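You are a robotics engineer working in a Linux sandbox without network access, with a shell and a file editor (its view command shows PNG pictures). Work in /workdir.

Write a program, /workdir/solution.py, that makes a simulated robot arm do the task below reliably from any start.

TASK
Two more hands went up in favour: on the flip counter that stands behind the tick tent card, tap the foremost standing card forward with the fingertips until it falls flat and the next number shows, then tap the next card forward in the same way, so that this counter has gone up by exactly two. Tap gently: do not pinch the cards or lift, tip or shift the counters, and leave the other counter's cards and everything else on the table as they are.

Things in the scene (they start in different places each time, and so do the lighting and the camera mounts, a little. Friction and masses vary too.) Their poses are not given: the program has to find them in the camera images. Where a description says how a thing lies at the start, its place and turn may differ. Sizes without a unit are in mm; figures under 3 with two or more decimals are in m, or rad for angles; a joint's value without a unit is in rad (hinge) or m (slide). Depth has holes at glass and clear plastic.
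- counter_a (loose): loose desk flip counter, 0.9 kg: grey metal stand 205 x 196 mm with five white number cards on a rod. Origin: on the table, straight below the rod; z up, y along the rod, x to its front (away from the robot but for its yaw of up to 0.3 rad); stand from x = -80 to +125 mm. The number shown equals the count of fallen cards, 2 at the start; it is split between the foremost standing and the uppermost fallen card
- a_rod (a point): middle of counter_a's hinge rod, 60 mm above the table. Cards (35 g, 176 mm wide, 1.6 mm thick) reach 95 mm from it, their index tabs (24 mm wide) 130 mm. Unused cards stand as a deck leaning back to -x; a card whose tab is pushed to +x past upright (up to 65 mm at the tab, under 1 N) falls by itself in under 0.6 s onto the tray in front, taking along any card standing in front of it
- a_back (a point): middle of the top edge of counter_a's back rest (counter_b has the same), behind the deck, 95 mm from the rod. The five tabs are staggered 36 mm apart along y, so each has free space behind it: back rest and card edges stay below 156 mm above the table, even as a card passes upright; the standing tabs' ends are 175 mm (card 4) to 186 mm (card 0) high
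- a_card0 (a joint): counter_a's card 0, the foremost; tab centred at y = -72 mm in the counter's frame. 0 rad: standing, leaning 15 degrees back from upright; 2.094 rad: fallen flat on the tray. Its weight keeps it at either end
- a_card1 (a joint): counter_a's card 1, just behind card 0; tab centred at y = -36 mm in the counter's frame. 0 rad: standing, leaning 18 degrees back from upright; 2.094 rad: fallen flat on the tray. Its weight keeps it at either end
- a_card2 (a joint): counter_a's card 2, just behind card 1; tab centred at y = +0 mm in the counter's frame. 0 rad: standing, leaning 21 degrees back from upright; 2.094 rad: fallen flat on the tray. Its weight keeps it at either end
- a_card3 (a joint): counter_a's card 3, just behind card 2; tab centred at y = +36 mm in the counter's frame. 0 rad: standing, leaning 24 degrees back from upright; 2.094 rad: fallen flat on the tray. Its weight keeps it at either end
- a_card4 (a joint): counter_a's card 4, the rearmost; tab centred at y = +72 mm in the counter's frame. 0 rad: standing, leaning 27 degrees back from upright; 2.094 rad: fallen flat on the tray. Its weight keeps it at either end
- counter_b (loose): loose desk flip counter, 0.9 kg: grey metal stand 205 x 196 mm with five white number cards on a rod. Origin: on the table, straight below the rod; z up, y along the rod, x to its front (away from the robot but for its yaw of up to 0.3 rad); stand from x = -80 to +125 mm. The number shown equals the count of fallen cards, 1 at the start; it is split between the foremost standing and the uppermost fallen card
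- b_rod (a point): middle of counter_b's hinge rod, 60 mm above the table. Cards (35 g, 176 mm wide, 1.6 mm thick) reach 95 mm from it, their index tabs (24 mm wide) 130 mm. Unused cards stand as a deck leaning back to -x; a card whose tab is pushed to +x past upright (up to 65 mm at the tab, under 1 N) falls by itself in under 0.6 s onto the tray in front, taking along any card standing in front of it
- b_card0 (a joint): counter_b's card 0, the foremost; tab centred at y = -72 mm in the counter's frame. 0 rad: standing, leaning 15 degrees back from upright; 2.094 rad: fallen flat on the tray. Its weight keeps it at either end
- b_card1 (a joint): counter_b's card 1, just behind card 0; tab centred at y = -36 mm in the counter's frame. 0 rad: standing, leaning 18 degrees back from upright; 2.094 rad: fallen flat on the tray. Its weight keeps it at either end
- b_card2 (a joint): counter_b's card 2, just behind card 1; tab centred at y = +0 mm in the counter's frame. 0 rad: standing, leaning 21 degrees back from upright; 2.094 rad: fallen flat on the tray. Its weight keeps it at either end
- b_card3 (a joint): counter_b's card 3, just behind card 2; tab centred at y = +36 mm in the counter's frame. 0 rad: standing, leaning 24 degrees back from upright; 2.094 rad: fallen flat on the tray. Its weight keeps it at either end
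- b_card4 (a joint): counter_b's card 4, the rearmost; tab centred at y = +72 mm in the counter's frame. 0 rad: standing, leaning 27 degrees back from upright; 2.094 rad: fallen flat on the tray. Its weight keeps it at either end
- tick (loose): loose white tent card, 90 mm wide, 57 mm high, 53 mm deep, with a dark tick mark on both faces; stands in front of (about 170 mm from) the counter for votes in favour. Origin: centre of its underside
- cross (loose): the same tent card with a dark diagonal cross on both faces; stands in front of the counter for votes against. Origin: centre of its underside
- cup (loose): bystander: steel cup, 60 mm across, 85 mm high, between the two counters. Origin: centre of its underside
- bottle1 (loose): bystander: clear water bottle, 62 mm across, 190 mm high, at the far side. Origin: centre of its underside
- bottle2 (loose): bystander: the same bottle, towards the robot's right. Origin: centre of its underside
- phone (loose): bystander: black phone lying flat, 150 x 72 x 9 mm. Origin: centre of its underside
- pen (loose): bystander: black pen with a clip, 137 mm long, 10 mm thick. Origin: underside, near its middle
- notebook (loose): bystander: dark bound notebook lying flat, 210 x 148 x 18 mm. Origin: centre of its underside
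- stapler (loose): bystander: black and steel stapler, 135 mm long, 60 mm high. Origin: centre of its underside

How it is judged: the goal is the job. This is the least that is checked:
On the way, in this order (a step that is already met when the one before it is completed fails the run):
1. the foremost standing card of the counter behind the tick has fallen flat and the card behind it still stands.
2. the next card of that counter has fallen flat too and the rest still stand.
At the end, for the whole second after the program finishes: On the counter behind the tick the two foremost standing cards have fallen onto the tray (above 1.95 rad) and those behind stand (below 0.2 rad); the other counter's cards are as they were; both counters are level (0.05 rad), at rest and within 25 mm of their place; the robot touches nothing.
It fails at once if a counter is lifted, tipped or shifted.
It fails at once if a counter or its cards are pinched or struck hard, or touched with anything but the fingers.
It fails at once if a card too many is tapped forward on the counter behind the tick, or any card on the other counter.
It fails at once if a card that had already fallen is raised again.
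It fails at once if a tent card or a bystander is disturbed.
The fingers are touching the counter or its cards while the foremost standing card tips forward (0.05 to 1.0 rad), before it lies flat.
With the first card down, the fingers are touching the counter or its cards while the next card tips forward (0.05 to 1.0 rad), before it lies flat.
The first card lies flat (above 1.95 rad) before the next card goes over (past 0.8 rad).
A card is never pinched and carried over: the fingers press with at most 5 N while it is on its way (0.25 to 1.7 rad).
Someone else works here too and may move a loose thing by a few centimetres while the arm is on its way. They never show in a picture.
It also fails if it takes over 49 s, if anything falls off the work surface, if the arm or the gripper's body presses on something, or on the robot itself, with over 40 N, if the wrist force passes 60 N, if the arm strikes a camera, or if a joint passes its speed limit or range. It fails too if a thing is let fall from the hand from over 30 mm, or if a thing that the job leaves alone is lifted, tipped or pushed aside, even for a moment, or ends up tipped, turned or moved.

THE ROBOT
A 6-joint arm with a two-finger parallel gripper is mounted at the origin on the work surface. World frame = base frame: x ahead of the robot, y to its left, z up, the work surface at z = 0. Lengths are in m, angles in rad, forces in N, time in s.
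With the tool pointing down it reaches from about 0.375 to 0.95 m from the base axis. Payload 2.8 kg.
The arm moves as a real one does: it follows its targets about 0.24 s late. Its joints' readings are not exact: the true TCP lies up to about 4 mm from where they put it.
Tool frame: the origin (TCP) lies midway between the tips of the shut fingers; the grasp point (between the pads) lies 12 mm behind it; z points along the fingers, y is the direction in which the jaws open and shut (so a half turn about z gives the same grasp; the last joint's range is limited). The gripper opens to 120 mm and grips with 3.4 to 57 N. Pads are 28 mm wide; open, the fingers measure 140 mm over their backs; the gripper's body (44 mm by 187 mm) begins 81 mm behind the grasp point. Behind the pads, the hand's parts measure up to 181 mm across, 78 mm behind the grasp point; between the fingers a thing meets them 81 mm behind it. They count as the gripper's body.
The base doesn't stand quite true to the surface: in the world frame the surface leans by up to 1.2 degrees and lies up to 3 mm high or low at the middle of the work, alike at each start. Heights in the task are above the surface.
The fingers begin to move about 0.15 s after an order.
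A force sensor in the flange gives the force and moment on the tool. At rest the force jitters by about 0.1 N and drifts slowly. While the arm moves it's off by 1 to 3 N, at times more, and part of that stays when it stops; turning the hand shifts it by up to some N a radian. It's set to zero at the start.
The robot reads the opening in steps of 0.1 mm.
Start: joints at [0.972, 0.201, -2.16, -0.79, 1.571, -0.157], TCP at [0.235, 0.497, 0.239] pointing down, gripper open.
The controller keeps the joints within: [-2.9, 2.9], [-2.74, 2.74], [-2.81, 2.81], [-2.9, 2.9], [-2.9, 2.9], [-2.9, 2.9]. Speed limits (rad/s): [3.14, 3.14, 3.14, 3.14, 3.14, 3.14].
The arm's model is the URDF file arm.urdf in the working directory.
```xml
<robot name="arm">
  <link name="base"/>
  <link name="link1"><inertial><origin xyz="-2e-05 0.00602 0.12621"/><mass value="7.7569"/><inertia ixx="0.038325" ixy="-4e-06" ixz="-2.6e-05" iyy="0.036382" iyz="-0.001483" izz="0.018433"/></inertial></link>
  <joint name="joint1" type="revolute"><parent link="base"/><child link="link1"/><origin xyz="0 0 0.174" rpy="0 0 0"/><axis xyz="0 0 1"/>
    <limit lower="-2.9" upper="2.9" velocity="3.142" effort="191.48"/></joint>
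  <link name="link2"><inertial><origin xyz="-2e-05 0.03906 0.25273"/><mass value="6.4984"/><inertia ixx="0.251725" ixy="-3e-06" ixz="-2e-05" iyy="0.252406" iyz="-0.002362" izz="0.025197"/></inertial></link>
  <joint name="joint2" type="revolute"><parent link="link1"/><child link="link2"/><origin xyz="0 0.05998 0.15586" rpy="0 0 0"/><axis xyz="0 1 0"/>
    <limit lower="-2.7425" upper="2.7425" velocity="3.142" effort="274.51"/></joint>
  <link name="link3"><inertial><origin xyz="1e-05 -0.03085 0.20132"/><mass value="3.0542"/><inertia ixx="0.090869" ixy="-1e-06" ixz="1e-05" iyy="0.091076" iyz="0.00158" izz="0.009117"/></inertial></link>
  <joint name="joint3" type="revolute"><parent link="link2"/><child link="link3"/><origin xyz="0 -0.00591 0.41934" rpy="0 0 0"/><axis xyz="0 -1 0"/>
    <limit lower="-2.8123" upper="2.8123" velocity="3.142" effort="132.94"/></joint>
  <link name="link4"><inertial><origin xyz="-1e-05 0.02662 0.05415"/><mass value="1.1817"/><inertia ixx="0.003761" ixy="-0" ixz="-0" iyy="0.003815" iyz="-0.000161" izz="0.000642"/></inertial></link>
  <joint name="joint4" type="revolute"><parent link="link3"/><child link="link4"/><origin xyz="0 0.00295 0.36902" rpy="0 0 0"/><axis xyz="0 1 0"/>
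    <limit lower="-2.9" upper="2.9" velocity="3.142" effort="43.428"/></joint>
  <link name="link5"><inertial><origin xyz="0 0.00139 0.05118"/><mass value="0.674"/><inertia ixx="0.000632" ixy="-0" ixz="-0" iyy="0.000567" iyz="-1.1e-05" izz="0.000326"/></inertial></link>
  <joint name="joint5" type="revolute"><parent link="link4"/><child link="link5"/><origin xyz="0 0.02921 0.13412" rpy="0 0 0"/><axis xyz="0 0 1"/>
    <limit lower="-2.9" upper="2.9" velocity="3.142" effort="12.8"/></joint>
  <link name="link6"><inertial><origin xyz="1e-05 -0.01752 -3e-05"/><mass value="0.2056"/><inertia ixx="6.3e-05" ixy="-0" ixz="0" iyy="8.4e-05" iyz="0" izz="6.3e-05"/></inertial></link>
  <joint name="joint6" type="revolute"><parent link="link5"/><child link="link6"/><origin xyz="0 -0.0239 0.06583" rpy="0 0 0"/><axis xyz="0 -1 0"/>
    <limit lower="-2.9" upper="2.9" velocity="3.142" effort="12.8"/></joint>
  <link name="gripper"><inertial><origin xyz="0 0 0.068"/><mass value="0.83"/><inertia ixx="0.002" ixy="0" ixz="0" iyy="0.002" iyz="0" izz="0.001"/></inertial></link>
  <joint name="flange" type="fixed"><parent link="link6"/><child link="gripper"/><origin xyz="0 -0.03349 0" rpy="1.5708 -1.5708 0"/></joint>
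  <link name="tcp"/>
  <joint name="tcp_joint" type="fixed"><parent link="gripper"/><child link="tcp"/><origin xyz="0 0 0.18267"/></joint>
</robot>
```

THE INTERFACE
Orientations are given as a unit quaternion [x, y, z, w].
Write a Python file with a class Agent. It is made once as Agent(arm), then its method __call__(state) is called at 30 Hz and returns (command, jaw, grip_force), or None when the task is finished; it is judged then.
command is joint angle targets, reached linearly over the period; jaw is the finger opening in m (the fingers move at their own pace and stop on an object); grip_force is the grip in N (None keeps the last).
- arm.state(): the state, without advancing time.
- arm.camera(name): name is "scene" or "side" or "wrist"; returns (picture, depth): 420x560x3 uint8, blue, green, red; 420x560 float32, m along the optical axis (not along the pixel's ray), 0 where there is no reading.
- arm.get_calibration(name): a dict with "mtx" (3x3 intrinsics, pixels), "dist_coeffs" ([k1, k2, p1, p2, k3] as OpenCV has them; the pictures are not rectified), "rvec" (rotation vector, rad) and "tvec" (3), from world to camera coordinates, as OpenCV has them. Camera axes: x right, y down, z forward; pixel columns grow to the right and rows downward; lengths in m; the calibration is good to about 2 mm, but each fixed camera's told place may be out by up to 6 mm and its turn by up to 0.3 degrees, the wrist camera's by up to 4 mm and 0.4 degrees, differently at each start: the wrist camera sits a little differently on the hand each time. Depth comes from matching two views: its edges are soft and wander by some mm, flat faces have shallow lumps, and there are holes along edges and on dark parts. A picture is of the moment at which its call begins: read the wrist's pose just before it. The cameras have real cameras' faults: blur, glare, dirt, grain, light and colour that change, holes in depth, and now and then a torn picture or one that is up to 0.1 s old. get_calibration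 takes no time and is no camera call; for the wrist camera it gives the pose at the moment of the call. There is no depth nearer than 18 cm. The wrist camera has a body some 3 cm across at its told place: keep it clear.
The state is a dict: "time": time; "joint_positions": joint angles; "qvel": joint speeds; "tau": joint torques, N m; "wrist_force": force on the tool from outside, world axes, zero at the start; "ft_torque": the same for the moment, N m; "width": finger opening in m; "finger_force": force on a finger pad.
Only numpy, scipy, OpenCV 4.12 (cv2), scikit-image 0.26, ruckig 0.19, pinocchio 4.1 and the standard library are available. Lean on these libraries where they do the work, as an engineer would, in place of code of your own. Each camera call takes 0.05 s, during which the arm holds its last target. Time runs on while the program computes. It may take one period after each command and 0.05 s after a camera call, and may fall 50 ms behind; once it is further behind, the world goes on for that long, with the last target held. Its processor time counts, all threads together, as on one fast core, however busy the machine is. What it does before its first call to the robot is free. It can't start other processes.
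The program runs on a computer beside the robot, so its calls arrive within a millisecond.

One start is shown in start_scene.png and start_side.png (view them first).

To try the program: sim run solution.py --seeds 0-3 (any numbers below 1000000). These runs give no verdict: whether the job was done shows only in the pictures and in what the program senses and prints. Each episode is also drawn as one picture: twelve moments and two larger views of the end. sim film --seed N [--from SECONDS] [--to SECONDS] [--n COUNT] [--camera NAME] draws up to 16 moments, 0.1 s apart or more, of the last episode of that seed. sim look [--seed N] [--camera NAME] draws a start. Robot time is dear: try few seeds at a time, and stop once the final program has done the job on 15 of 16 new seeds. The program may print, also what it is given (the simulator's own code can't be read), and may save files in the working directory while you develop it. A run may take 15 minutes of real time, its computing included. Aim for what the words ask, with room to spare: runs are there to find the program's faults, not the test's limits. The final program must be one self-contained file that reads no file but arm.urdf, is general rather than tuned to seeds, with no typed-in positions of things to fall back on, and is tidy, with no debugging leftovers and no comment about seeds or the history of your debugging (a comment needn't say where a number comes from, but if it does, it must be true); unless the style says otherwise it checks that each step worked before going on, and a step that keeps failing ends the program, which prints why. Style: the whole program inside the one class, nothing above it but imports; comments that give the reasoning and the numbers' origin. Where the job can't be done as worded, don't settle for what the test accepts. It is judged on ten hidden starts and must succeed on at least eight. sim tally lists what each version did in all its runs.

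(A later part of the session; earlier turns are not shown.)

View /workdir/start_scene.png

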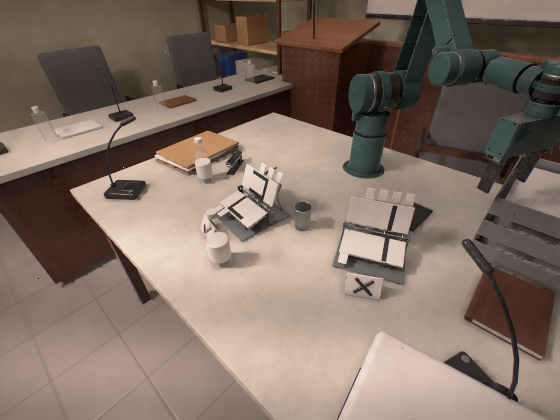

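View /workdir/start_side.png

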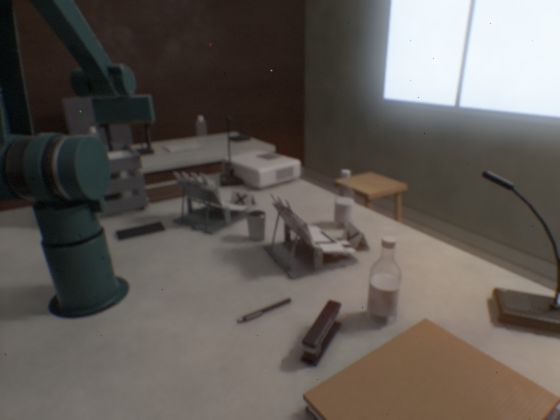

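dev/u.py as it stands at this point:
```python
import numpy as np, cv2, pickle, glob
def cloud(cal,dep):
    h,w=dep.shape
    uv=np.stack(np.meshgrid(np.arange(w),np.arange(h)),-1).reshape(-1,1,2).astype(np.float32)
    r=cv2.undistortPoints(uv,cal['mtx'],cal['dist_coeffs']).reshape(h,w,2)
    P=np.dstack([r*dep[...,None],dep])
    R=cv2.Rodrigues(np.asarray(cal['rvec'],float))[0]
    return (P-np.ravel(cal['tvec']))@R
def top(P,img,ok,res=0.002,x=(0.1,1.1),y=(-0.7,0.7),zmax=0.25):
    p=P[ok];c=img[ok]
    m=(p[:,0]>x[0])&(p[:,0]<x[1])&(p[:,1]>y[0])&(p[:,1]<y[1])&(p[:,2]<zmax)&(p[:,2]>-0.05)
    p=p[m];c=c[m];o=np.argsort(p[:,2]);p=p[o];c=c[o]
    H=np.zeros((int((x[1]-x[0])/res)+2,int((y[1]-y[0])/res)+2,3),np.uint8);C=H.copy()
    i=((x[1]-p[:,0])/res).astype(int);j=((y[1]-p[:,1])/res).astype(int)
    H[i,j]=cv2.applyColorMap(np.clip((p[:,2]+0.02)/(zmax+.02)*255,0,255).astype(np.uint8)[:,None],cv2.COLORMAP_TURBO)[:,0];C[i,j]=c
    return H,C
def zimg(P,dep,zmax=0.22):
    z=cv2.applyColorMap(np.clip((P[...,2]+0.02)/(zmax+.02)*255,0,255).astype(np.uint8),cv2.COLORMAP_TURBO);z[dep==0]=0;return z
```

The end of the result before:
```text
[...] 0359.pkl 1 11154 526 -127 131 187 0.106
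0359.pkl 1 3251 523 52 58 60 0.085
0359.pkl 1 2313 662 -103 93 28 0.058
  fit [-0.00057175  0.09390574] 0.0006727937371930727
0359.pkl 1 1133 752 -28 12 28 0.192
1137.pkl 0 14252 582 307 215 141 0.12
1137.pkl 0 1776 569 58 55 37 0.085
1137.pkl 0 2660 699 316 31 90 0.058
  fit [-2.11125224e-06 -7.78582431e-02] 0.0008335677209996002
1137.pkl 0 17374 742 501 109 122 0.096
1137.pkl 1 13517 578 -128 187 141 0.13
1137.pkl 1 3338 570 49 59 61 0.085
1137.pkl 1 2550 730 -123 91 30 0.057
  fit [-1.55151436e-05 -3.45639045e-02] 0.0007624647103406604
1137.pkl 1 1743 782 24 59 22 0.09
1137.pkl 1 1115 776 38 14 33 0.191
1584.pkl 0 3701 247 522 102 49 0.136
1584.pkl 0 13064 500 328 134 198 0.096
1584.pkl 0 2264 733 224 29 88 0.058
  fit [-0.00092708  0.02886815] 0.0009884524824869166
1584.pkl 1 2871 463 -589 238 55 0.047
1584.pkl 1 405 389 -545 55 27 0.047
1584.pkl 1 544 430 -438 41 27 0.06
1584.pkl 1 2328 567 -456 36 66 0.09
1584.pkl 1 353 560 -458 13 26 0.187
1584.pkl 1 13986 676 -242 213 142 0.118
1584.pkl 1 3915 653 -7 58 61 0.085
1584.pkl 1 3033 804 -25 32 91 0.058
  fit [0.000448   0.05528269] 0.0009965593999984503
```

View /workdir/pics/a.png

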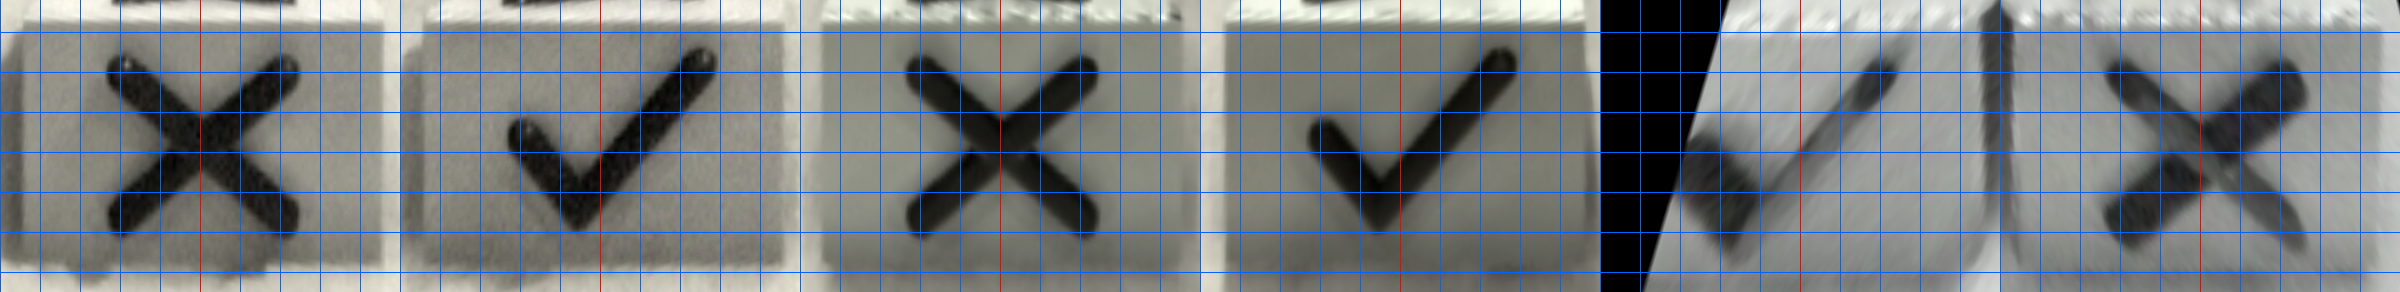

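```bash
cd /workdir; cat > solution.py <<'E'
import cv2
import numpy as np
import pinocchio as pin
import ruckig
from scipy import ndimage
from scipy.optimize import least_squares


class Agent:
    """Advances the flip counter behind the tick tent card by two.

    The fixed cameras find both counters, the wrist camera reads the tent cards and measures the
    chosen counter, and the shut fingers nudge one tab at a time past upright. The wrist camera
    checks the count after every tap. Steps that take time are generators which yield once a period.

    Frames are pinocchio SE3s in the world. A counter's or tent's frame lies on the table, x to its front.
    """

    class Stop(Exception):
        """The job cannot go on; the message says why."""

    # From the task's description.
    PERIOD = 1 / 30
    TAPS = 2
    ROD_HEIGHT = 0.060
    CARD_WIDTH = 0.176
    TAB_REACH = 0.130
    TAB_Y = 0.036 * np.arange(-2, 3)
    LEAN = np.radians([15, 18, 21, 24, 27])
    SWING = 2.094
    TENT_AHEAD = 0.170
    TENT_HEIGHT = 0.057
    TENT_HALF_DEPTH = 0.0265
    FINGER_HALF_WIDTH = 0.014

    # The marks' strokes in mm (across the face, up its slope), measured in rectified wrist pictures.
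    STROKES = {"tick": [[(-19, 34), (-5, 14), (25, 52)]],
               "cross": [[(-20, 50), (20, 13)], [(-20, 13), (20, 50)]]}

    # The fingers stay 1 mm short of shut, at the least grip, so the pads press on nothing.
    JAW, GRIP = 0.001, 3.4
    # The tallest things on the table are the microphones, 0.32 m in the depth pictures.
    TRAVEL_HEIGHT = 0.36
    # From here the wrist camera has all five tabs in view and beyond its 0.18 m blind range.
    LOOK_POINT = (-0.08, 0.0, 0.25)
    # About midway between the card edges (below 156 mm) and the lowest tab to be tapped (179 mm).
    TAP_HEIGHT = 0.166
    # 30 mm above the highest that a tab reaches.
    CLEAR_HEIGHT = 0.22
    # Speeds in m/s; the card is met at the slowest.
    TRAVEL_SPEED, NEAR_SPEED, TAP_SPEED = 0.45, 0.15, 0.05
    # A card takes under 1 N and the moving sensor is off by up to 3 N; more than that is a collision.
    FORCE_LIMIT = 4.5
    # Of the 49 s, this leaves time for a tap that is under way and its check.
    LAST_TAP_TIME = 41.0

    def __init__(self, arm):
        self.arm = arm
        self.model = pin.buildModelFromUrdf("arm.urdf")
        self.data = self.model.createData()
        self.tcp = self.model.getFrameId("tcp")
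        self.templates = {name: self.draw_mark(strokes) for name, strokes in self.STROKES.items()}
        self.state = self.command = None
        self.steps = self.run()

    def __call__(self, state):
        self.state = state
        if self.command is None:
            self.command = np.array(state["joint_positions"], float)
        try:
            next(self.steps)
        except StopIteration:
            return None
        return self.command, self.JAW, self.GRIP

    # ---------------------------------------------------------------- the job

    def run(self):
        try:
            counters = yield from self.find_counters()
            yield from self.rise(self.TRAVEL_HEIGHT)
            counter = yield from self.choose_counter(counters)
            yield from self.advance(counter)
        except self.Stop as reason:
            print(f"Stopped: {reason}.")

    def find_counters(self):
        """Both counters' rough frames from the fixed cameras, the one nearer the hand first."""
        for _ in range(3):
            tables, clouds = [], []
            for name in ("scene", "side"):
                points = self.shoot(name)[2]
                # The arm's reach in front of the base, with room for a counter's size.
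                radius = np.hypot(points[:, 0], points[:, 1])
                points = points[(radius > 0.3) & (radius < 0.95) & (points[:, 0] > 0.15)]
                tables.append(self.seat_on_table(pin.SE3.Identity(), points))
                clouds.append(self.local(tables[-1], points))
            # Yaws are searched well past the 0.3 rad stated: counters do stand at 0.55 rad to the x axis.
            decks = self.find_decks(np.vstack(clouds), np.arange(-0.9, 0.91, 0.05))
            if len(decks) >= 2:
                hand = self.hand_pose(self.command).translation
                return sorted((tables[0] * deck for deck in decks[:2]),
                              key=lambda frame: np.linalg.norm(frame.translation - hand))
            yield from self.wait(0.3)
        raise self.Stop("the fixed cameras do not show two counters")

    def choose_counter(self, counters):
        """Reads the tent cards and returns the counter behind the tick."""
        spots = [counter * self.planar(self.TENT_AHEAD, 0, 0) for counter in counters]
        marks = yield from self.read_tents(spots)
        places = [spot.translation for spot in spots]
        if len(marks) == 2:
            # A tent may stand well to one side of its counter, so pair them by left-right order.
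            across = (places[0] - places[1]) / np.linalg.norm(places[0] - places[1])
            lead = (marks["tick"] - marks["cross"]) @ across
            if abs(lead) > 0.03:
                return counters[0 if lead > 0 else 1]
        # Otherwise only a tent that stands squarely before a counter settles it.
        for name, place in marks.items():
            for index in (0, 1):
                if np.linalg.norm(place - places[index]) < 0.07:
                    return counters[index if name == "tick" else 1 - index]
        raise self.Stop(f"cannot tell which counter is behind the tick (marks read: {list(marks)})")

    def read_tents(self, spots):
        """Looks at the spots, then at any tent seen but not read. Returns {mark: place}."""
        marks, doubtful = {}, []

        def known(frame, places):
            return any(np.linalg.norm(frame.translation - place) < 0.06 for place in places)

        # A view is a target and a slant from the vertical: positive from the front, negative from behind.
        # Every target is tried from the front first; the back serves if that is hidden or out of reach.
        views = [(spot, slant) for slant in (0.38, -0.38) for spot in spots]
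        # Reading ends early enough to leave the taps 25 s.
        while views and len(marks) < 2 and self.state["time"] < 24:
            target, slant = views.pop(0)
            pose = self.view_pose(target, slant)
            if known(target, marks.values()) or not self.comfortable(pose):
                continue
            yield from self.move(pose, self.TRAVEL_SPEED)
            yield from self.settle()
            calibration, picture, points = self.shoot("wrist")
            for tent in self.find_tents(self.seat_on_table(target, points), points):
                name = self.read_mark(tent, calibration, picture)
                if name:
                    marks[name] = tent.translation.copy()
                elif not known(tent, doubtful):
                    doubtful.append(tent.translation.copy())
                    views[:0] = [(tent, 0.38), (tent, -0.38)]
        return marks

    def advance(self, counter):
        """Taps until the counter shows two more, checking the count after every tap."""
        above = counter * self.tool_pose(*self.LOOK_POINT[:2], self.TRAVEL_HEIGHT)
        yield from self.move(above, self.TRAVEL_SPEED)
        counter, first = yield from self.inspect(counter)
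        if first + self.TAPS >= len(self.LEAN):
            raise self.Stop(f"the counter shows {first} and has too few cards left")
        shown, misses = first, 0
        while shown < first + self.TAPS:
            if self.state["time"] > self.LAST_TAP_TIME:
                raise self.Stop(f"out of time with the counter at {shown}")
            trouble = yield from self.tap(counter, shown)
            counter, now = yield from self.inspect(counter)
            if now == shown:
                misses += 1
                print(f"Card {shown} still stands: {trouble or 'the fingers missed it'}.")
                if misses == 3:
                    raise self.Stop("three taps have failed")
            elif now != shown + 1:
                raise self.Stop(f"one tap took the counter from {shown} to {now}")
            shown = now
        print(f"Done: the counter behind the tick went from {first} to {shown}.")

    def inspect(self, counter):
        """Measures the counter from above its tabs. Returns its frame and the number it shows."""
        for _ in range(5):
            yield from self.move(counter * self.tool_pose(*self.LOOK_POINT), self.NEAR_SPEED)
            yield from self.settle()
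            points = self.shoot("wrist")[2]
            found = self.fit_counter(self.seat_on_table(counter, points), points)
            if found is None:
                continue
            # Seen from too far off centre, as after someone has moved it, tabs can be out of view.
            centred = self.offset(counter, found) < 0.025
            counter = found
            shown = self.count_fallen(self.local(counter, points))
            if centred and shown is not None:
                return counter, shown
        raise self.Stop("the wrist camera does not show the counter with every card standing or flat")

    def tap(self, counter, card):
        """Nudges the card's tab past upright and lifts clear. Returns what went wrong, if anything."""
        # The shut fingertips are 19 mm across, a tab 24 mm, and the next card's tab begins 24 mm from
        # this one's middle. Aiming 4 mm to the vacant side leaves about 18 mm for error either way.
        y = self.TAB_Y[card] - 0.004
        # The fingers come down 20 mm behind the tab's end and stop 25 mm, or 13 degrees, past upright.
        behind = -self.TAB_REACH * np.sin(self.LEAN[card]) - self.FINGER_HALF_WIDTH - 0.020
        past = 0.025 - self.FINGER_HALF_WIDTH

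        yield from self.move(counter * self.tool_pose(behind, y, self.CLEAR_HEIGHT), self.NEAR_SPEED)
        trouble = None
        if not (yield from self.feel(counter * self.tool_pose(behind, y, self.TAP_HEIGHT))):
            trouble = "the fingers met something on the way down"
        elif not self.still_there(counter):
            trouble = "the counter was no longer where it had been measured"
        elif not (yield from self.feel(counter * self.tool_pose(past, y, self.TAP_HEIGHT))):
            trouble = "it resisted the push"
        yield from self.rise(counter.translation[2] + self.CLEAR_HEIGHT)
        return trouble

    def still_there(self, counter):
        """A last look before pushing, since someone may have moved the counter."""
        for _ in range(2):
            found = self.fit_counter(counter, self.shoot("wrist")[2])
            if found is not None:
                return self.offset(counter, found) < 0.007
        return False

    # ---------------------------------------------------------------- seeing

    def shoot(self, name):
        """A camera's calibration, grey picture and depth as points in the world."""
        calibration = self.arm.get_calibration(name)
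        picture, depth = self.arm.camera(name)
        rows, columns = np.nonzero(depth > 0)
        points = np.empty((0, 3))
        if len(rows):
            pixels = np.c_[columns, rows].astype(np.float32)[:, None]
            rays = cv2.undistortPoints(pixels, calibration["mtx"], calibration["dist_coeffs"])[:, 0]
            points = np.c_[rays, np.ones(len(rays))] * depth[rows, columns, None]
        camera = self.camera_pose(calibration)
        return calibration, cv2.cvtColor(picture, cv2.COLOR_BGR2GRAY), self.local(camera.inverse(), points)

    def seat_on_table(self, frame, points):
        """The frame, lifted and tilted onto the table as these points show it.

        Taking heights from the table in the same picture removes most of the calibration's error.
        """
        points = self.local(frame, points[::7])
        counts, edges = np.histogram(points[:, 2], bins=25, range=(-0.025, 0.025))
        plane = np.array([0, 0, edges[counts.argmax()] + 0.001])
        design = np.c_[points[:, :2], np.ones(len(points))]
        for band in (0.012, 0.008, 0.005, 0.004, 0.003):
            near = np.abs(points[:, 2] - design @ plane) < band
            if near.sum() < 100:
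                return frame
            plane = np.linalg.lstsq(design[near], points[near, 2], rcond=None)[0]
        return frame * pin.SE3(pin.exp3(np.array([plane[1], -plane[0], 0])), np.array([0, 0, plane[2]]))

    def find_decks(self, points, yaws):
        """Counter frames that fit points given in a frame on the table, best first.

        Sheared by the deck's lean and seen from above, the deck is a line as long as a card is wide.
        Its score is the share of that line which is filled, over six layers of height.
        """
        cell, layers, low, high = 0.005, 6, 0.08, 0.15
        upper = points[(points[:, 2] > low) & (points[:, 2] < high)]
        lower = points[(points[:, 2] > 0.03) & (points[:, 2] < 0.065)]
        if len(upper) < 100:
            return []
        layer = ((upper[:, 2] - low) / (high - low) * layers).astype(int)
        shear = np.outer(upper[:, 2] - self.ROD_HEIGHT, [np.tan(self.LEAN[2]), 0])
        length = round(self.CARD_WIDTH / cell)
        peaks = []
        for yaw in yaws:
            turn = self.planar(0, 0, yaw)
            flat = self.local(turn, upper)[:, :2] + shear
            corner = flat.min(0) - self.CARD_WIDTH / 2
            i, j = ((flat - corner) / cell).astype(int).T
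            filled = np.zeros((i.max() + length, j.max() + length, layers), np.uint8)
            filled[i, j, layer] = 1
            filled = cv2.dilate(filled, np.ones((3, 1), np.uint8)).mean(2, dtype=np.float32)
            score = cv2.blur(filled, (length, 3), borderType=cv2.BORDER_CONSTANT)
            for _ in range(4):
                a, b = np.unravel_index(score.argmax(), score.shape)
                peaks.append((score[a, b], turn * self.planar(*(corner + (np.array([a, b]) + 0.5) * cell), 0)))
                score[max(a - length, 0):a + length, max(b - length, 0):b + length] = 0
        decks = []
        for score, deck in sorted(peaks, key=lambda peak: -peak[0]):
            if score < 0.4:
                break
            if any(np.linalg.norm(deck.translation - other.translation) < self.CARD_WIDTH for other in decks):
                continue
            # A wall can pass for a deck, but has no fallen card before it: want a third of 10 mm cells there.
            x, y, _ = self.local(deck, lower).T
            tray = np.histogram2d(x, y, bins=(3, 16), range=((0.015, 0.045), (-0.08, 0.08)))[0]
            if (tray > 0).mean() > 1 / 3:
                decks.append(deck)
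        return decks

    def fit_counter(self, guess, points):
        """The counter's frame near the guess from wrist camera points, or None."""
        points = self.local(guess, points)
        points = points[(np.hypot(points[:, 0], points[:, 1]) < 0.19) & (points[:, 2] > 0.03)]
        decks = self.find_decks(points[::4], np.arange(-0.4, 0.41, 0.05))
        if not decks:
            return None
        frame, slope = decks[0], -np.tan(self.LEAN[2])
        # The foremost standing card's face lies in a plane through the rod, which gives x and the yaw.
        for band in (0.015, 0.006, 0.003, 0.003):
            x, y, z = (self.local(frame, points) - [0, 0, self.ROD_HEIGHT]).T
            face = (z > 0.02) & (z < 0.075) & (np.abs(y) < 0.11) & (np.abs(x - slope * z) < band)
            if face.sum() < 500:
                return None
            design = np.c_[y[face], z[face], np.ones(face.sum())]
            skew, slope, shift = np.linalg.lstsq(design, x[face], rcond=None)[0]
            frame = frame * self.planar(shift, 0, -np.arctan(skew))
        # Its two side edges give y, provided that they are a card's width apart.
        right, left = np.percentile(y[face], [0.3, 99.7])
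        if abs(left - right - self.CARD_WIDTH) > 0.010:
            return None
        return guess * frame * self.planar(0, (left + right) / 2, 0)

    def count_fallen(self, points):
        """The number shown, from points in the counter's frame; None unless tabs and tray agree."""
        x, y, z = (points - [0, 0, self.ROD_HEIGHT]).T
        reach, angle = np.hypot(x, z), np.arctan2(x, z)
        on_tabs = (reach > 0.105) & (reach < self.TAB_REACH)
        # A standing tab fills several hundred pixels of its slot; stray depth at edges, a few.
        standing = [np.sum(on_tabs & (np.abs(y - tab_y) < 0.010) & (np.abs(angle + lean) < 0.06)) > 60
                    for tab_y, lean in zip(self.TAB_Y, self.LEAN)]
        shown = standing.count(False)
        if not 0 < shown < len(standing) or not all(standing[shown:]):
            return None
        # The cards lie 3 degrees apart, so the faces in view tell which is foremost and which on top.
        on_cards = (reach > 0.03) & (reach < 0.085) & (np.abs(y) < 0.07)
        for side, expected in ((angle < 0, -self.LEAN[shown]), (angle > 0, self.SWING - self.LEAN[shown - 1])):
            seen = angle[on_cards & side]
            if len(seen) < 300 or abs(np.median(seen) - expected) > np.radians(2.5):
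                return None
        return shown

    def find_tents(self, table, points):
        """Frames of the tent cards among the points: lone ridges of the right size and slope."""
        points = self.local(table, points)
        points = points[(points[:, 2] > 0.015) & (np.hypot(points[:, 0], points[:, 1]) < 0.45)]
        # Above 38 mm a tent stands apart from the fallen cards' tabs.
        tops = points[points[:, 2] > 0.038]
        if len(tops) == 0:
            return []
        cells = tuple(((tops[:, :2] - tops[:, :2].min(0)) / 0.004).astype(int).T)
        counts = np.zeros(np.max(cells, 1) + 1, int)
        np.add.at(counts, cells, 1)
        labels, total = ndimage.label(counts >= 3, np.ones((3, 3)))
        labels = labels[cells]
        tents = []
        for label in range(1, total + 1):
            top = tops[labels == label]
            if len(top) < 150 or abs(np.percentile(top[:, 2], 98) - self.TENT_HEIGHT) > 0.008:
                continue
            centre, sides, turn = cv2.minAreaRect(top[:, :2].astype(np.float32))
            # The ridge is 90 mm long, less if the picture's edge or a bottle cuts it.
            if not (0.05 < max(sides) < 0.11 and min(sides) < 0.045):
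                continue
            yaw = np.radians(turn) + (np.pi / 2 if sides[0] > sides[1] else 0)
            rough = self.planar(*centre, (yaw + np.pi / 2) % np.pi - np.pi / 2)
            x, y, z = self.local(rough, points).T
            near = (np.abs(x) < 0.03) & (np.abs(y) < 0.04)
            x, y, half_depth = x[near], y[near], self.TENT_HALF_DEPTH * (1 - z[near] / self.TENT_HEIGHT)
            fit = least_squares(lambda p: np.abs(x - p[0] + p[1] * y) - half_depth, [0, 0],
                                loss="cauchy", f_scale=0.002, x_scale=[0.01, 0.2])
            if np.median(np.abs(fit.fun)) < 0.003:
                tents.append(table * rough * self.planar(fit.x[0], 0, np.arctan(fit.x[1])))
        return tents

    @staticmethod
    def draw_mark(strokes):
        """A mark as a 1 mm per pixel template, 67 x 53 mm about (0, 32) of the face; strokes are 8 mm wide."""
        template = np.full((53, 67), 255, np.uint8)
        lines = [np.array([(33 + across, 58 - up) for across, up in stroke], np.int32) for stroke in strokes]
        cv2.polylines(template, lines, False, 0, 7)
        return cv2.GaussianBlur(template, (0, 0), 1.0)

    def read_mark(self, tent, calibration, picture):
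        """"tick" or "cross" from the face turned to the camera, or None if it is not plain."""
        sight = tent.actInv(self.camera_pose(calibration).translation)
        if sight[0] < 0:
            tent, sight = tent * self.planar(0, 0, np.pi), sight * [-1, -1, 1]
        slope = np.hypot(self.TENT_HEIGHT, self.TENT_HALF_DEPTH)
        normal = np.array([self.TENT_HEIGHT, 0, self.TENT_HALF_DEPTH]) / slope
        # The marks stand proud of the face and smear when it is seen at more than 60 degrees.
        if normal @ sight < 0.5 * np.linalg.norm(sight):
            return None
        up, across = np.mgrid[63:0:-1, -41:42] / 1000
        face = np.dstack([self.TENT_HALF_DEPTH * (1 - up / slope), across, self.TENT_HEIGHT * up / slope])
        pixels = cv2.projectPoints(self.local(tent.inverse(), face.reshape(-1, 3)), calibration["rvec"],
                                   calibration["tvec"], calibration["mtx"], calibration["dist_coeffs"])[0]
        pixels = pixels.reshape(*up.shape, 2).astype(np.float32)
        if pixels.min() < 0 or np.any(pixels > picture.shape[::-1]):
            return None
        flat = cv2.remap(picture, pixels, None, cv2.INTER_LINEAR)
        # Normalised correlation takes no notice of how bright the light is.
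        (worse, _), (better, name) = sorted((cv2.matchTemplate(flat, template, cv2.TM_CCOEFF_NORMED).max(), name)
                                            for name, template in self.templates.items())
        return name if better > 0.65 and better - worse > 0.2 else None

    # ---------------------------------------------------------------- geometry

    @staticmethod
    def planar(x, y, yaw):
        return pin.SE3(pin.rpy.rpyToMatrix(0, 0, float(yaw)), np.array([x, y, 0], float))

    @staticmethod
    def local(frame, points):
        return (points - frame.translation) @ frame.rotation

    @staticmethod
    def camera_pose(calibration):
        return pin.SE3(pin.exp3(np.ravel(calibration["rvec"])), np.ravel(calibration["tvec"])).inverse()

    @staticmethod
    def tool_pose(x, y, z, tilt=0.0):
        """Fingers down, tilted back by tilt; the jaws lie along y and the camera is on the front side."""
        return pin.SE3(pin.rpy.rpyToMatrix(np.pi, tilt, 0), np.array([x, y, z], float))

    def offset(self, first, second):
        """How far the outer tabs lie apart between two frames of one counter."""
        ends = np.array([[0, y, 0] for y in self.TAB_Y[[0, -1]]])
        return np.linalg.norm((self.local(first.actInv(second), ends) - ends)[:, :2], axis=1).max()

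    def view_pose(self, target, slant):
        """The hand's pose at travel height from which the camera sees a tent at target under this slant."""
        hand = self.hand_pose(self.arm.state()["joint_positions"])
        mount = hand.actInv(self.camera_pose(self.arm.get_calibration("wrist")))
        # The target is put 0.16 rad above the optical axis, in the part of the picture free of fingers.
        tilt = slant + 0.16 - np.arccos(mount.rotation[2, 2])
        x, y, z = self.tool_pose(0, 0, self.TRAVEL_HEIGHT, tilt).act(mount.translation)
        ahead = (z - self.TENT_HEIGHT / 2) * np.tan(slant)
        return target * self.tool_pose(ahead - x, -y, self.TRAVEL_HEIGHT, tilt)

    def hand_pose(self, joints):
        pin.framesForwardKinematics(self.model, self.data, np.asarray(joints, float))
        return self.data.oMf[self.tcp].copy()

    def solve(self, pose, joints):
        """Joint angles for the pose by damped least squares from the given ones, or None."""
        for _ in range(60):
            now = self.hand_pose(joints)
            error = np.r_[pose.translation - now.translation, pin.log3(pose.rotation @ now.rotation.T)]
            if np.abs(error).max() < 1e-5:
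                return joints if np.all(np.abs(joints) < self.model.upperPositionLimit - 0.03) else None
            jacobian = pin.computeFrameJacobian(self.model, self.data, joints, self.tcp, pin.LOCAL_WORLD_ALIGNED)
            step = jacobian.T @ np.linalg.solve(jacobian @ jacobian.T + 1e-4 * np.eye(6), error)
            joints = joints + step * min(1.0, 0.3 / np.abs(step).max())
        return None

    def comfortable(self, pose):
        """Whether the pose is reached with the elbow neither nearly straight nor nearly folded."""
        joints = self.solve(pose, self.command)
        return joints is not None and -2.55 < joints[2] < -0.45

    # ---------------------------------------------------------------- moving

    def plan(self, goal, speed):
        """Joint targets, one a period, along a straight line from the last target to the goal."""
        start = self.hand_pose(self.command)
        shift, turn = goal.translation - start.translation, pin.log3(goal.rotation @ start.rotation.T)
        shares, path = np.linspace(0, 1, 41), [self.command]
        for share in shares[1:]:
            pose = pin.SE3(pin.exp3(share * turn) @ start.rotation, start.translation + share * shift)
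            path.append(self.solve(pose, path[-1]))
            if path[-1] is None:
                raise self.Stop(f"the arm cannot reach {np.round(goal.translation, 3)}")
        path = np.array(path)
        # The share of the way covered per second, keeping every joint to half its speed limit.
        steepest = np.abs(np.diff(path, axis=0)).max() / shares[1]
        rate = 1 / max(np.linalg.norm(shift) / speed, steepest / (0.5 * self.model.velocityLimit.min()), 0.1)
        request, profile = ruckig.InputParameter(1), ruckig.Trajectory(1)
        request.current_position, request.target_position = [0.0], [1.0]
        # Full speed is reached in about 0.4 s.
        request.max_velocity, request.max_acceleration, request.max_jerk = [rate], [4 * rate], [25 * rate]
        ruckig.Ruckig(1).calculate(request, profile)
        times = np.arange(self.PERIOD, profile.duration + self.PERIOD, self.PERIOD)
        progress = [profile.at_time(min(time, profile.duration))[0][0] for time in times]
        return np.column_stack([np.interp(progress, shares, joint) for joint in path.T])

    def move(self, goal, speed):
        for self.command in self.plan(goal, speed):
            yield

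    def rise(self, height):
        goal = self.hand_pose(self.command)
        goal.translation[2] = height
        yield from self.move(goal, self.NEAR_SPEED)

    def feel(self, goal):
        """A slow move that ends at rest. If the hand meets resistance it halts and returns False."""
        yield from self.settle()
        unloaded = np.array(self.state["wrist_force"])
        path = self.plan(goal, self.TAP_SPEED)
        # The arm is 0.24 s behind its targets, so the watch goes on for nine periods after the last.
        for self.command in [*path, *[path[-1]] * 9]:
            yield
            if np.linalg.norm(self.state["wrist_force"] - unloaded) > self.FORCE_LIMIT:
                self.command = np.array(self.state["joint_positions"], float)
                return False
        yield from self.settle()
        return True

    def settle(self):
        """Waits for the arm to arrive, then for as long as a picture may be old."""
        for _ in range(round(1.0 / self.PERIOD)):
            if np.abs(self.state["joint_positions"] - self.command).max() < 0.002:
                break
            yield
        yield from self.wait(0.1)

    def wait(self, seconds):
        for _ in range(round(seconds / self.PERIOD)):
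            yield
E
cat > dev/t4.py <<'E'
import sys;sys.path.insert(0,'.')
from u import *
from solution import *
import time
class Arm:
    def get_calibration(s,n):return s.v[n][0]
    def camera(s,n):return s.v[n][1:3]
arm=Arm();a=Agent(arm);np.set_printoptions(precision=4,suppress=True)
def show(F):return np.r_[F.translation,pin.rpy.matrixToRpy(F.rotation)[2]]
def ret(g):
    try:
        while 1:next(g)
    except StopIteration as e:return e.value
mt=cv2.matchTemplate
def spy(*k):
    r=mt(*k);print('     ncc',r.max());return r
cv2.matchTemplate=spy
for f in sorted(glob.glob('data/c[01]*')):
    d=pickle.load(open(f,'rb'));a.command=np.array([0.972, 0.201, -2.16, -0.79, 1.571, -0.157])
    arm.v={k:(d[k][0] if 'c0' in f else d[k]) for k in('scene','side')};t=time.process_time()
    C=ret(a.find_counters());print(f,[show(c) for c in C],time.process_time()-t)
    if 'c0' in f:continue
    for i,c in enumerate(C):
        arm.v['wrist']=d['far%d'%i];cal,im,P=a.shoot('wrist')
        for t in a.find_tents(a.seat_on_table(c*a.planar(.17,0,0),P),P):print('  tent',show(t),a.read_mark(t,cal,im))
        for k in ('top','hov'):
            arm.v['wrist']=d[k+str(i)];t=time.process_time();cal,im,P=a.shoot('wrist');F=a.fit_counter(a.seat_on_table(c,P),P)
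            print('  ',k,F is not None and (show(F),a.count_fallen(a.local(F,P))),time.process_time()-t)
E
python dev/t4.py
```

```text
data/c0_1799215937728.pkl [array([ 0.5509,  0.209 , -0.0034,  0.15  ]), array([ 0.4763, -0.1678, -0.0031, -0.2   ])] 1.082035312
data/c0_1799215937753.pkl [array([ 0.5544,  0.3009, -0.0063, -0.3   ]), array([ 0.5044, -0.1452, -0.0087, -0.45  ])] 1.020946007
data/c0_1799215939391.pkl [array([ 0.5665,  0.3317, -0.0064,  0.1   ]), array([ 0.5273, -0.3264, -0.008 , -0.    ])] 1.0835062409999994
data/c0_1799215940862.pkl [array([ 0.5441,  0.2238,  0.0018, -0.6   ]), array([ 0.6485, -0.1187,  0.0011,  0.1   ])] 0.999738539
data/c1_1799216180359.pkl [array([ 0.4961,  0.2971, -0.0002, -0.05  ]), array([ 0.5024, -0.1278,  0.0009,  0.1   ])] 1.0045476119999996
     ncc 0.40313587
     ncc 0.93772733
  tent [ 0.6698  0.2816 -0.0073  0.0737] cross
   top (array([ 0.4958,  0.2965, -0.0075, -0.0865]), 2) 0.4466759379999994
   hov (array([ 0.4962,  0.2962, -0.0075, -0.0852]), 2) 0.5260913039999995
     ncc 0.94352293
     ncc 0.43491125
  tent [ 0.6612 -0.1017 -0.0069 -0.0274] tick
   top (array([ 0.4972, -0.1253, -0.007 ,  0.1189]), None) 0.4314250019999992
   hov (array([ 0.4976, -0.1253, -0.0069,  0.1202]), 1) 0.48772618499999965
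data/c1_1799216181137.pkl [array([ 0.5266,  0.3252,  0.0012, -0.15  ]), array([ 0.5542, -0.1229,  0.0014, -0.05  ])] 1.0762917489999992
     ncc 0.35502744
     ncc 0.9513312
  tent [ 0.6987  0.3165 -0.0075  0.1288] cross
   top (array([ 0.5269,  0.3285, -0.0083, -0.1169]), 2) 0.47965668400000006
   hov (array([ 0.5271,  0.3279, -0.0085, -0.1175]), 2) 0.49775528400000013
     ncc 0.9508756
     ncc 0.41869533
  tent [ 0.73   -0.1225 -0.0069 -0.1418] tick
   top (array([ 0.5541, -0.1207, -0.0076, -0.0613]), 1) 0.4787756259999991
   hov (array([ 0.5541, -0.1208, -0.0078, -0.0622]), 1) 0.46244925200000075
data/c1_1799216181584.pkl [array([ 0.4689,  0.3207, -0.0017,  0.4   ]), array([ 0.6209, -0.2253,  0.0001,  0.05  ])] 1.1235993309999994
  tent [ 0.7315  0.2245 -0.0018  0.0589] None
   top (array([ 0.4596,  0.3183, -0.0027,  0.3911]), 1) 0.4633230340000001
   hov (array([ 0.4599,  0.318 , -0.0029,  0.3906]), 1) 0.481243258000001
  tent [ 0.8042 -0.0244 -0.0001  0.3715] None
   top (array([ 0.6157, -0.2295, -0.0014,  0.0197]), 2) 0.46445144200000144
   hov (array([ 0.616 , -0.2299, -0.0016,  0.0191]), 2) 0.3969904659999983
```

```bash
cd /workdir; cat > dev/wrap.py <<'E'

import pickle,time as _t
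np.set_printoptions(precision=4,suppress=True)
_A=Agent
def show(F):return np.r_[F.translation,pin.rpy.matrixToRpy(F.rotation)[2]]
class Agent(_A):
    shots=[]
    def shoot(s,n):
        r=super().shoot(n);s.shots.append((s.state['time'],n,r[0],r[1],r[2].astype(np.float32)));return r
    def read_mark(s,t,c,p):
        r=super().read_mark(t,c,p);print('%.1f tent'%s.state['time'],show(t),r);return r
    def find_counters(s):
        r=yield from super().find_counters();print('counters',*[show(c) for c in r]);return r
    def fit_counter(s,g,p):
        r=super().fit_counter(g,p);print('%.1f fit'%s.state['time'],r is not None and (show(r),round(s.offset(g,r)*1000,1)));return r
    def count_fallen(s,p):
        r=super().count_fallen(p);print('   shown',r);return r
    def feel(s,goal):
        g=super().feel(goal);F=[]
        try:
            while 1:
                next(g);F.append(np.array(s.state['wrist_force']));yield
        except StopIteration as e:
            F=np.array(F);print('%.1f feel'%s.state['time'],e.value,'dF %.2f'%np.linalg.norm(F[10:]-F[10],axis=1).max(),'pad',s.state['finger_force']);return e.value
    def run(s):
        yield from super().run()
        if SAVE: pickle.dump(s.shots,open('data/r_%d.pkl'%(_t.time()*1000),'wb'))
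SAVE=False
E
cat solution.py dev/wrap.py > dev/run.py; sim run dev/run.py --seeds 4-6
```

```text
seed 4: ran (27.43 s, 0.05 s of it while the program computed)
  peaks (forces smoothed over 0.04 s; joint_speed as a share of its limit): {'wrist_N': 1.76, 'joint_speed': 0.36}
  printed:
    counters [ 0.5264  0.3243  0.0012 -0.15  ] [ 0.5542 -0.124   0.0014 -0.05  ]
    4.2 tent [ 0.6984  0.3173 -0.0072  0.1261] cross
    6.1 tent [ 0.5622  0.2341 -0.0057  1.2609] None
    6.1 tent [ 0.7299 -0.1222 -0.0065 -0.1424] tick
    9.8 fit (array([ 0.5542, -0.1208, -0.0078, -0.0617]), np.float64(3.4))
       shown 1
    12.9 feel True dF 1.56 pad 0.0
    12.9 fit (array([ 0.5546, -0.1209, -0.0078, -0.0605]), np.float64(0.5))
    15.6 feel True dF 1.66 pad 0.0
    17.9 fit (array([ 0.5543, -0.1207, -0.0078, -0.0603]), np.float64(0.2))
       shown 2
    21.0 feel True dF 1.03 pad 0.0
    21.0 fit (array([ 0.5546, -0.121 , -0.0078, -0.0608]), np.float64(0.5))
    23.8 feel True dF 1.94 pad 0.0
    26.1 fit (array([ 0.5543, -0.1205, -0.0078, -0.0599]), np.float64(0.1))
       shown 3
    Done: the counter behind the tick went from 1 to 3.
seed 5: ran (26.77 s, 0.05 s of it while the program computed)
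  peaks (forces smoothed over 0.04 s; joint_speed as a share of its limit): {'wrist_N': 1.74, 'joint_speed': 0.36}
  printed:
    counters [ 0.4962  0.2968 -0.0002 -0.05  ] [ 0.5023 -0.128   0.0009  0.1   ]
    3.9 tent [ 0.6698  0.2824 -0.0073  0.0684] cross
    5.8 tent [ 0.6613 -0.1019 -0.0069 -0.0256] tick
    9.0 fit (array([ 0.4975, -0.1258, -0.007 ,  0.12  ]), np.float64(6.5))
       shown 1
    12.2 feel True dF 1.80 pad 0.0
    12.2 fit (array([ 0.498 , -0.1254, -0.007 ,  0.1189]), np.float64(0.6))
    14.9 feel True dF 1.35 pad 0.0
    17.2 fit (array([ 0.4975, -0.1253, -0.007 ,  0.1204]), np.float64(0.4))
       shown 2
    20.3 feel True dF 1.43 pad 0.0
    20.3 fit (array([ 0.4977, -0.1256, -0.007 ,  0.119 ]), np.float64(0.4))
    23.1 feel True dF 1.40 pad 0.0
    25.4 fit (array([ 0.4976, -0.1255, -0.007 ,  0.119 ]), np.float64(0.3))
       shown 3
    Done: the counter behind the tick went from 1 to 3.
seed 6: ran (30.17 s)
  peaks (forces smoothed over 0.04 s; joint_speed as a share of its limit): {'wrist_N': 1.8, 'joint_speed': 0.36}
  printed:
    counters [ 0.4667  0.3202 -0.0018  0.4   ] [ 0.6211 -0.2303  0.0001  0.05  ]
    3.9 tent [ 0.7321  0.2208 -0.0015  0.0772] tick
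    6.8 tent [ 0.7291  0.2211 -0.0032  0.0677] tick
    9.2 tent [ 0.8004 -0.0238 -0.0005  0.3647] cross
    12.6 fit (array([ 0.4597,  0.3179, -0.0029,  0.3916]), np.float64(8.0))
       shown 1
    15.7 feel True dF 1.21 pad 0.0
    15.7 fit (array([ 0.4602,  0.318 , -0.0029,  0.3906]), np.float64(0.5))
    18.4 feel True dF 2.05 pad 0.0
    20.7 fit (array([ 0.4599,  0.318 , -0.0029,  0.3901]), np.float64(0.3))
       shown 2
    23.7 feel True dF 1.41 pad 0.0
    23.7 fit (array([ 0.4602,  0.3181, -0.0029,  0.3906]), np.float64(0.3))
    26.6 feel True dF 1.51 pad 0.0
    28.8 fit (array([ 0.4598,  0.318 , -0.0029,  0.3904]), np.float64(0.1))
       shown 3
    Done: the counter behind the tick went from 1 to 3.
seed 4 drawn, picture: /workdir/pics/film_10_4.png
seed 5 drawn, picture: /workdir/pics/film_10_5.png
seed 6 drawn, picture: /workdir/pics/film_10_6.png
3 run
```

View /workdir/pics/film_10_6.png

```bash
cd /workdir; sim film --seed 4 --from 12.9 --to 15.9 --n 16 --camera wrist;  sim film --seed 4 --from 21 --to 24 --n 16 --camera side
```

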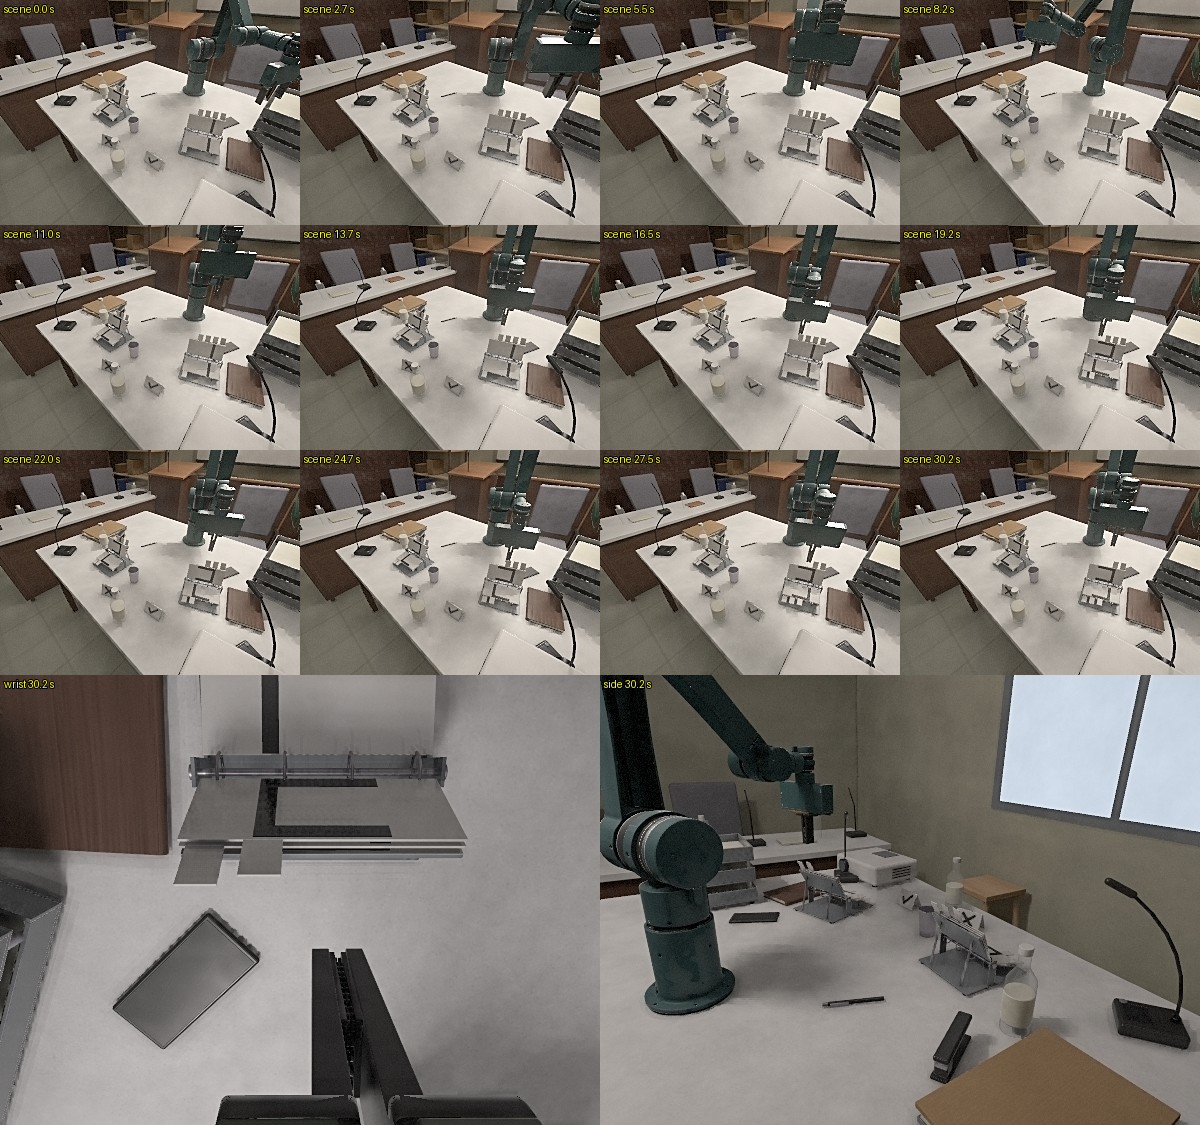

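```text
picture: /workdir/pics/part_0_4.png
picture: /workdir/pics/part_1_4.png
```

View /workdir/pics/part_0_4.png

View /workdir/pics/part_1_4.png

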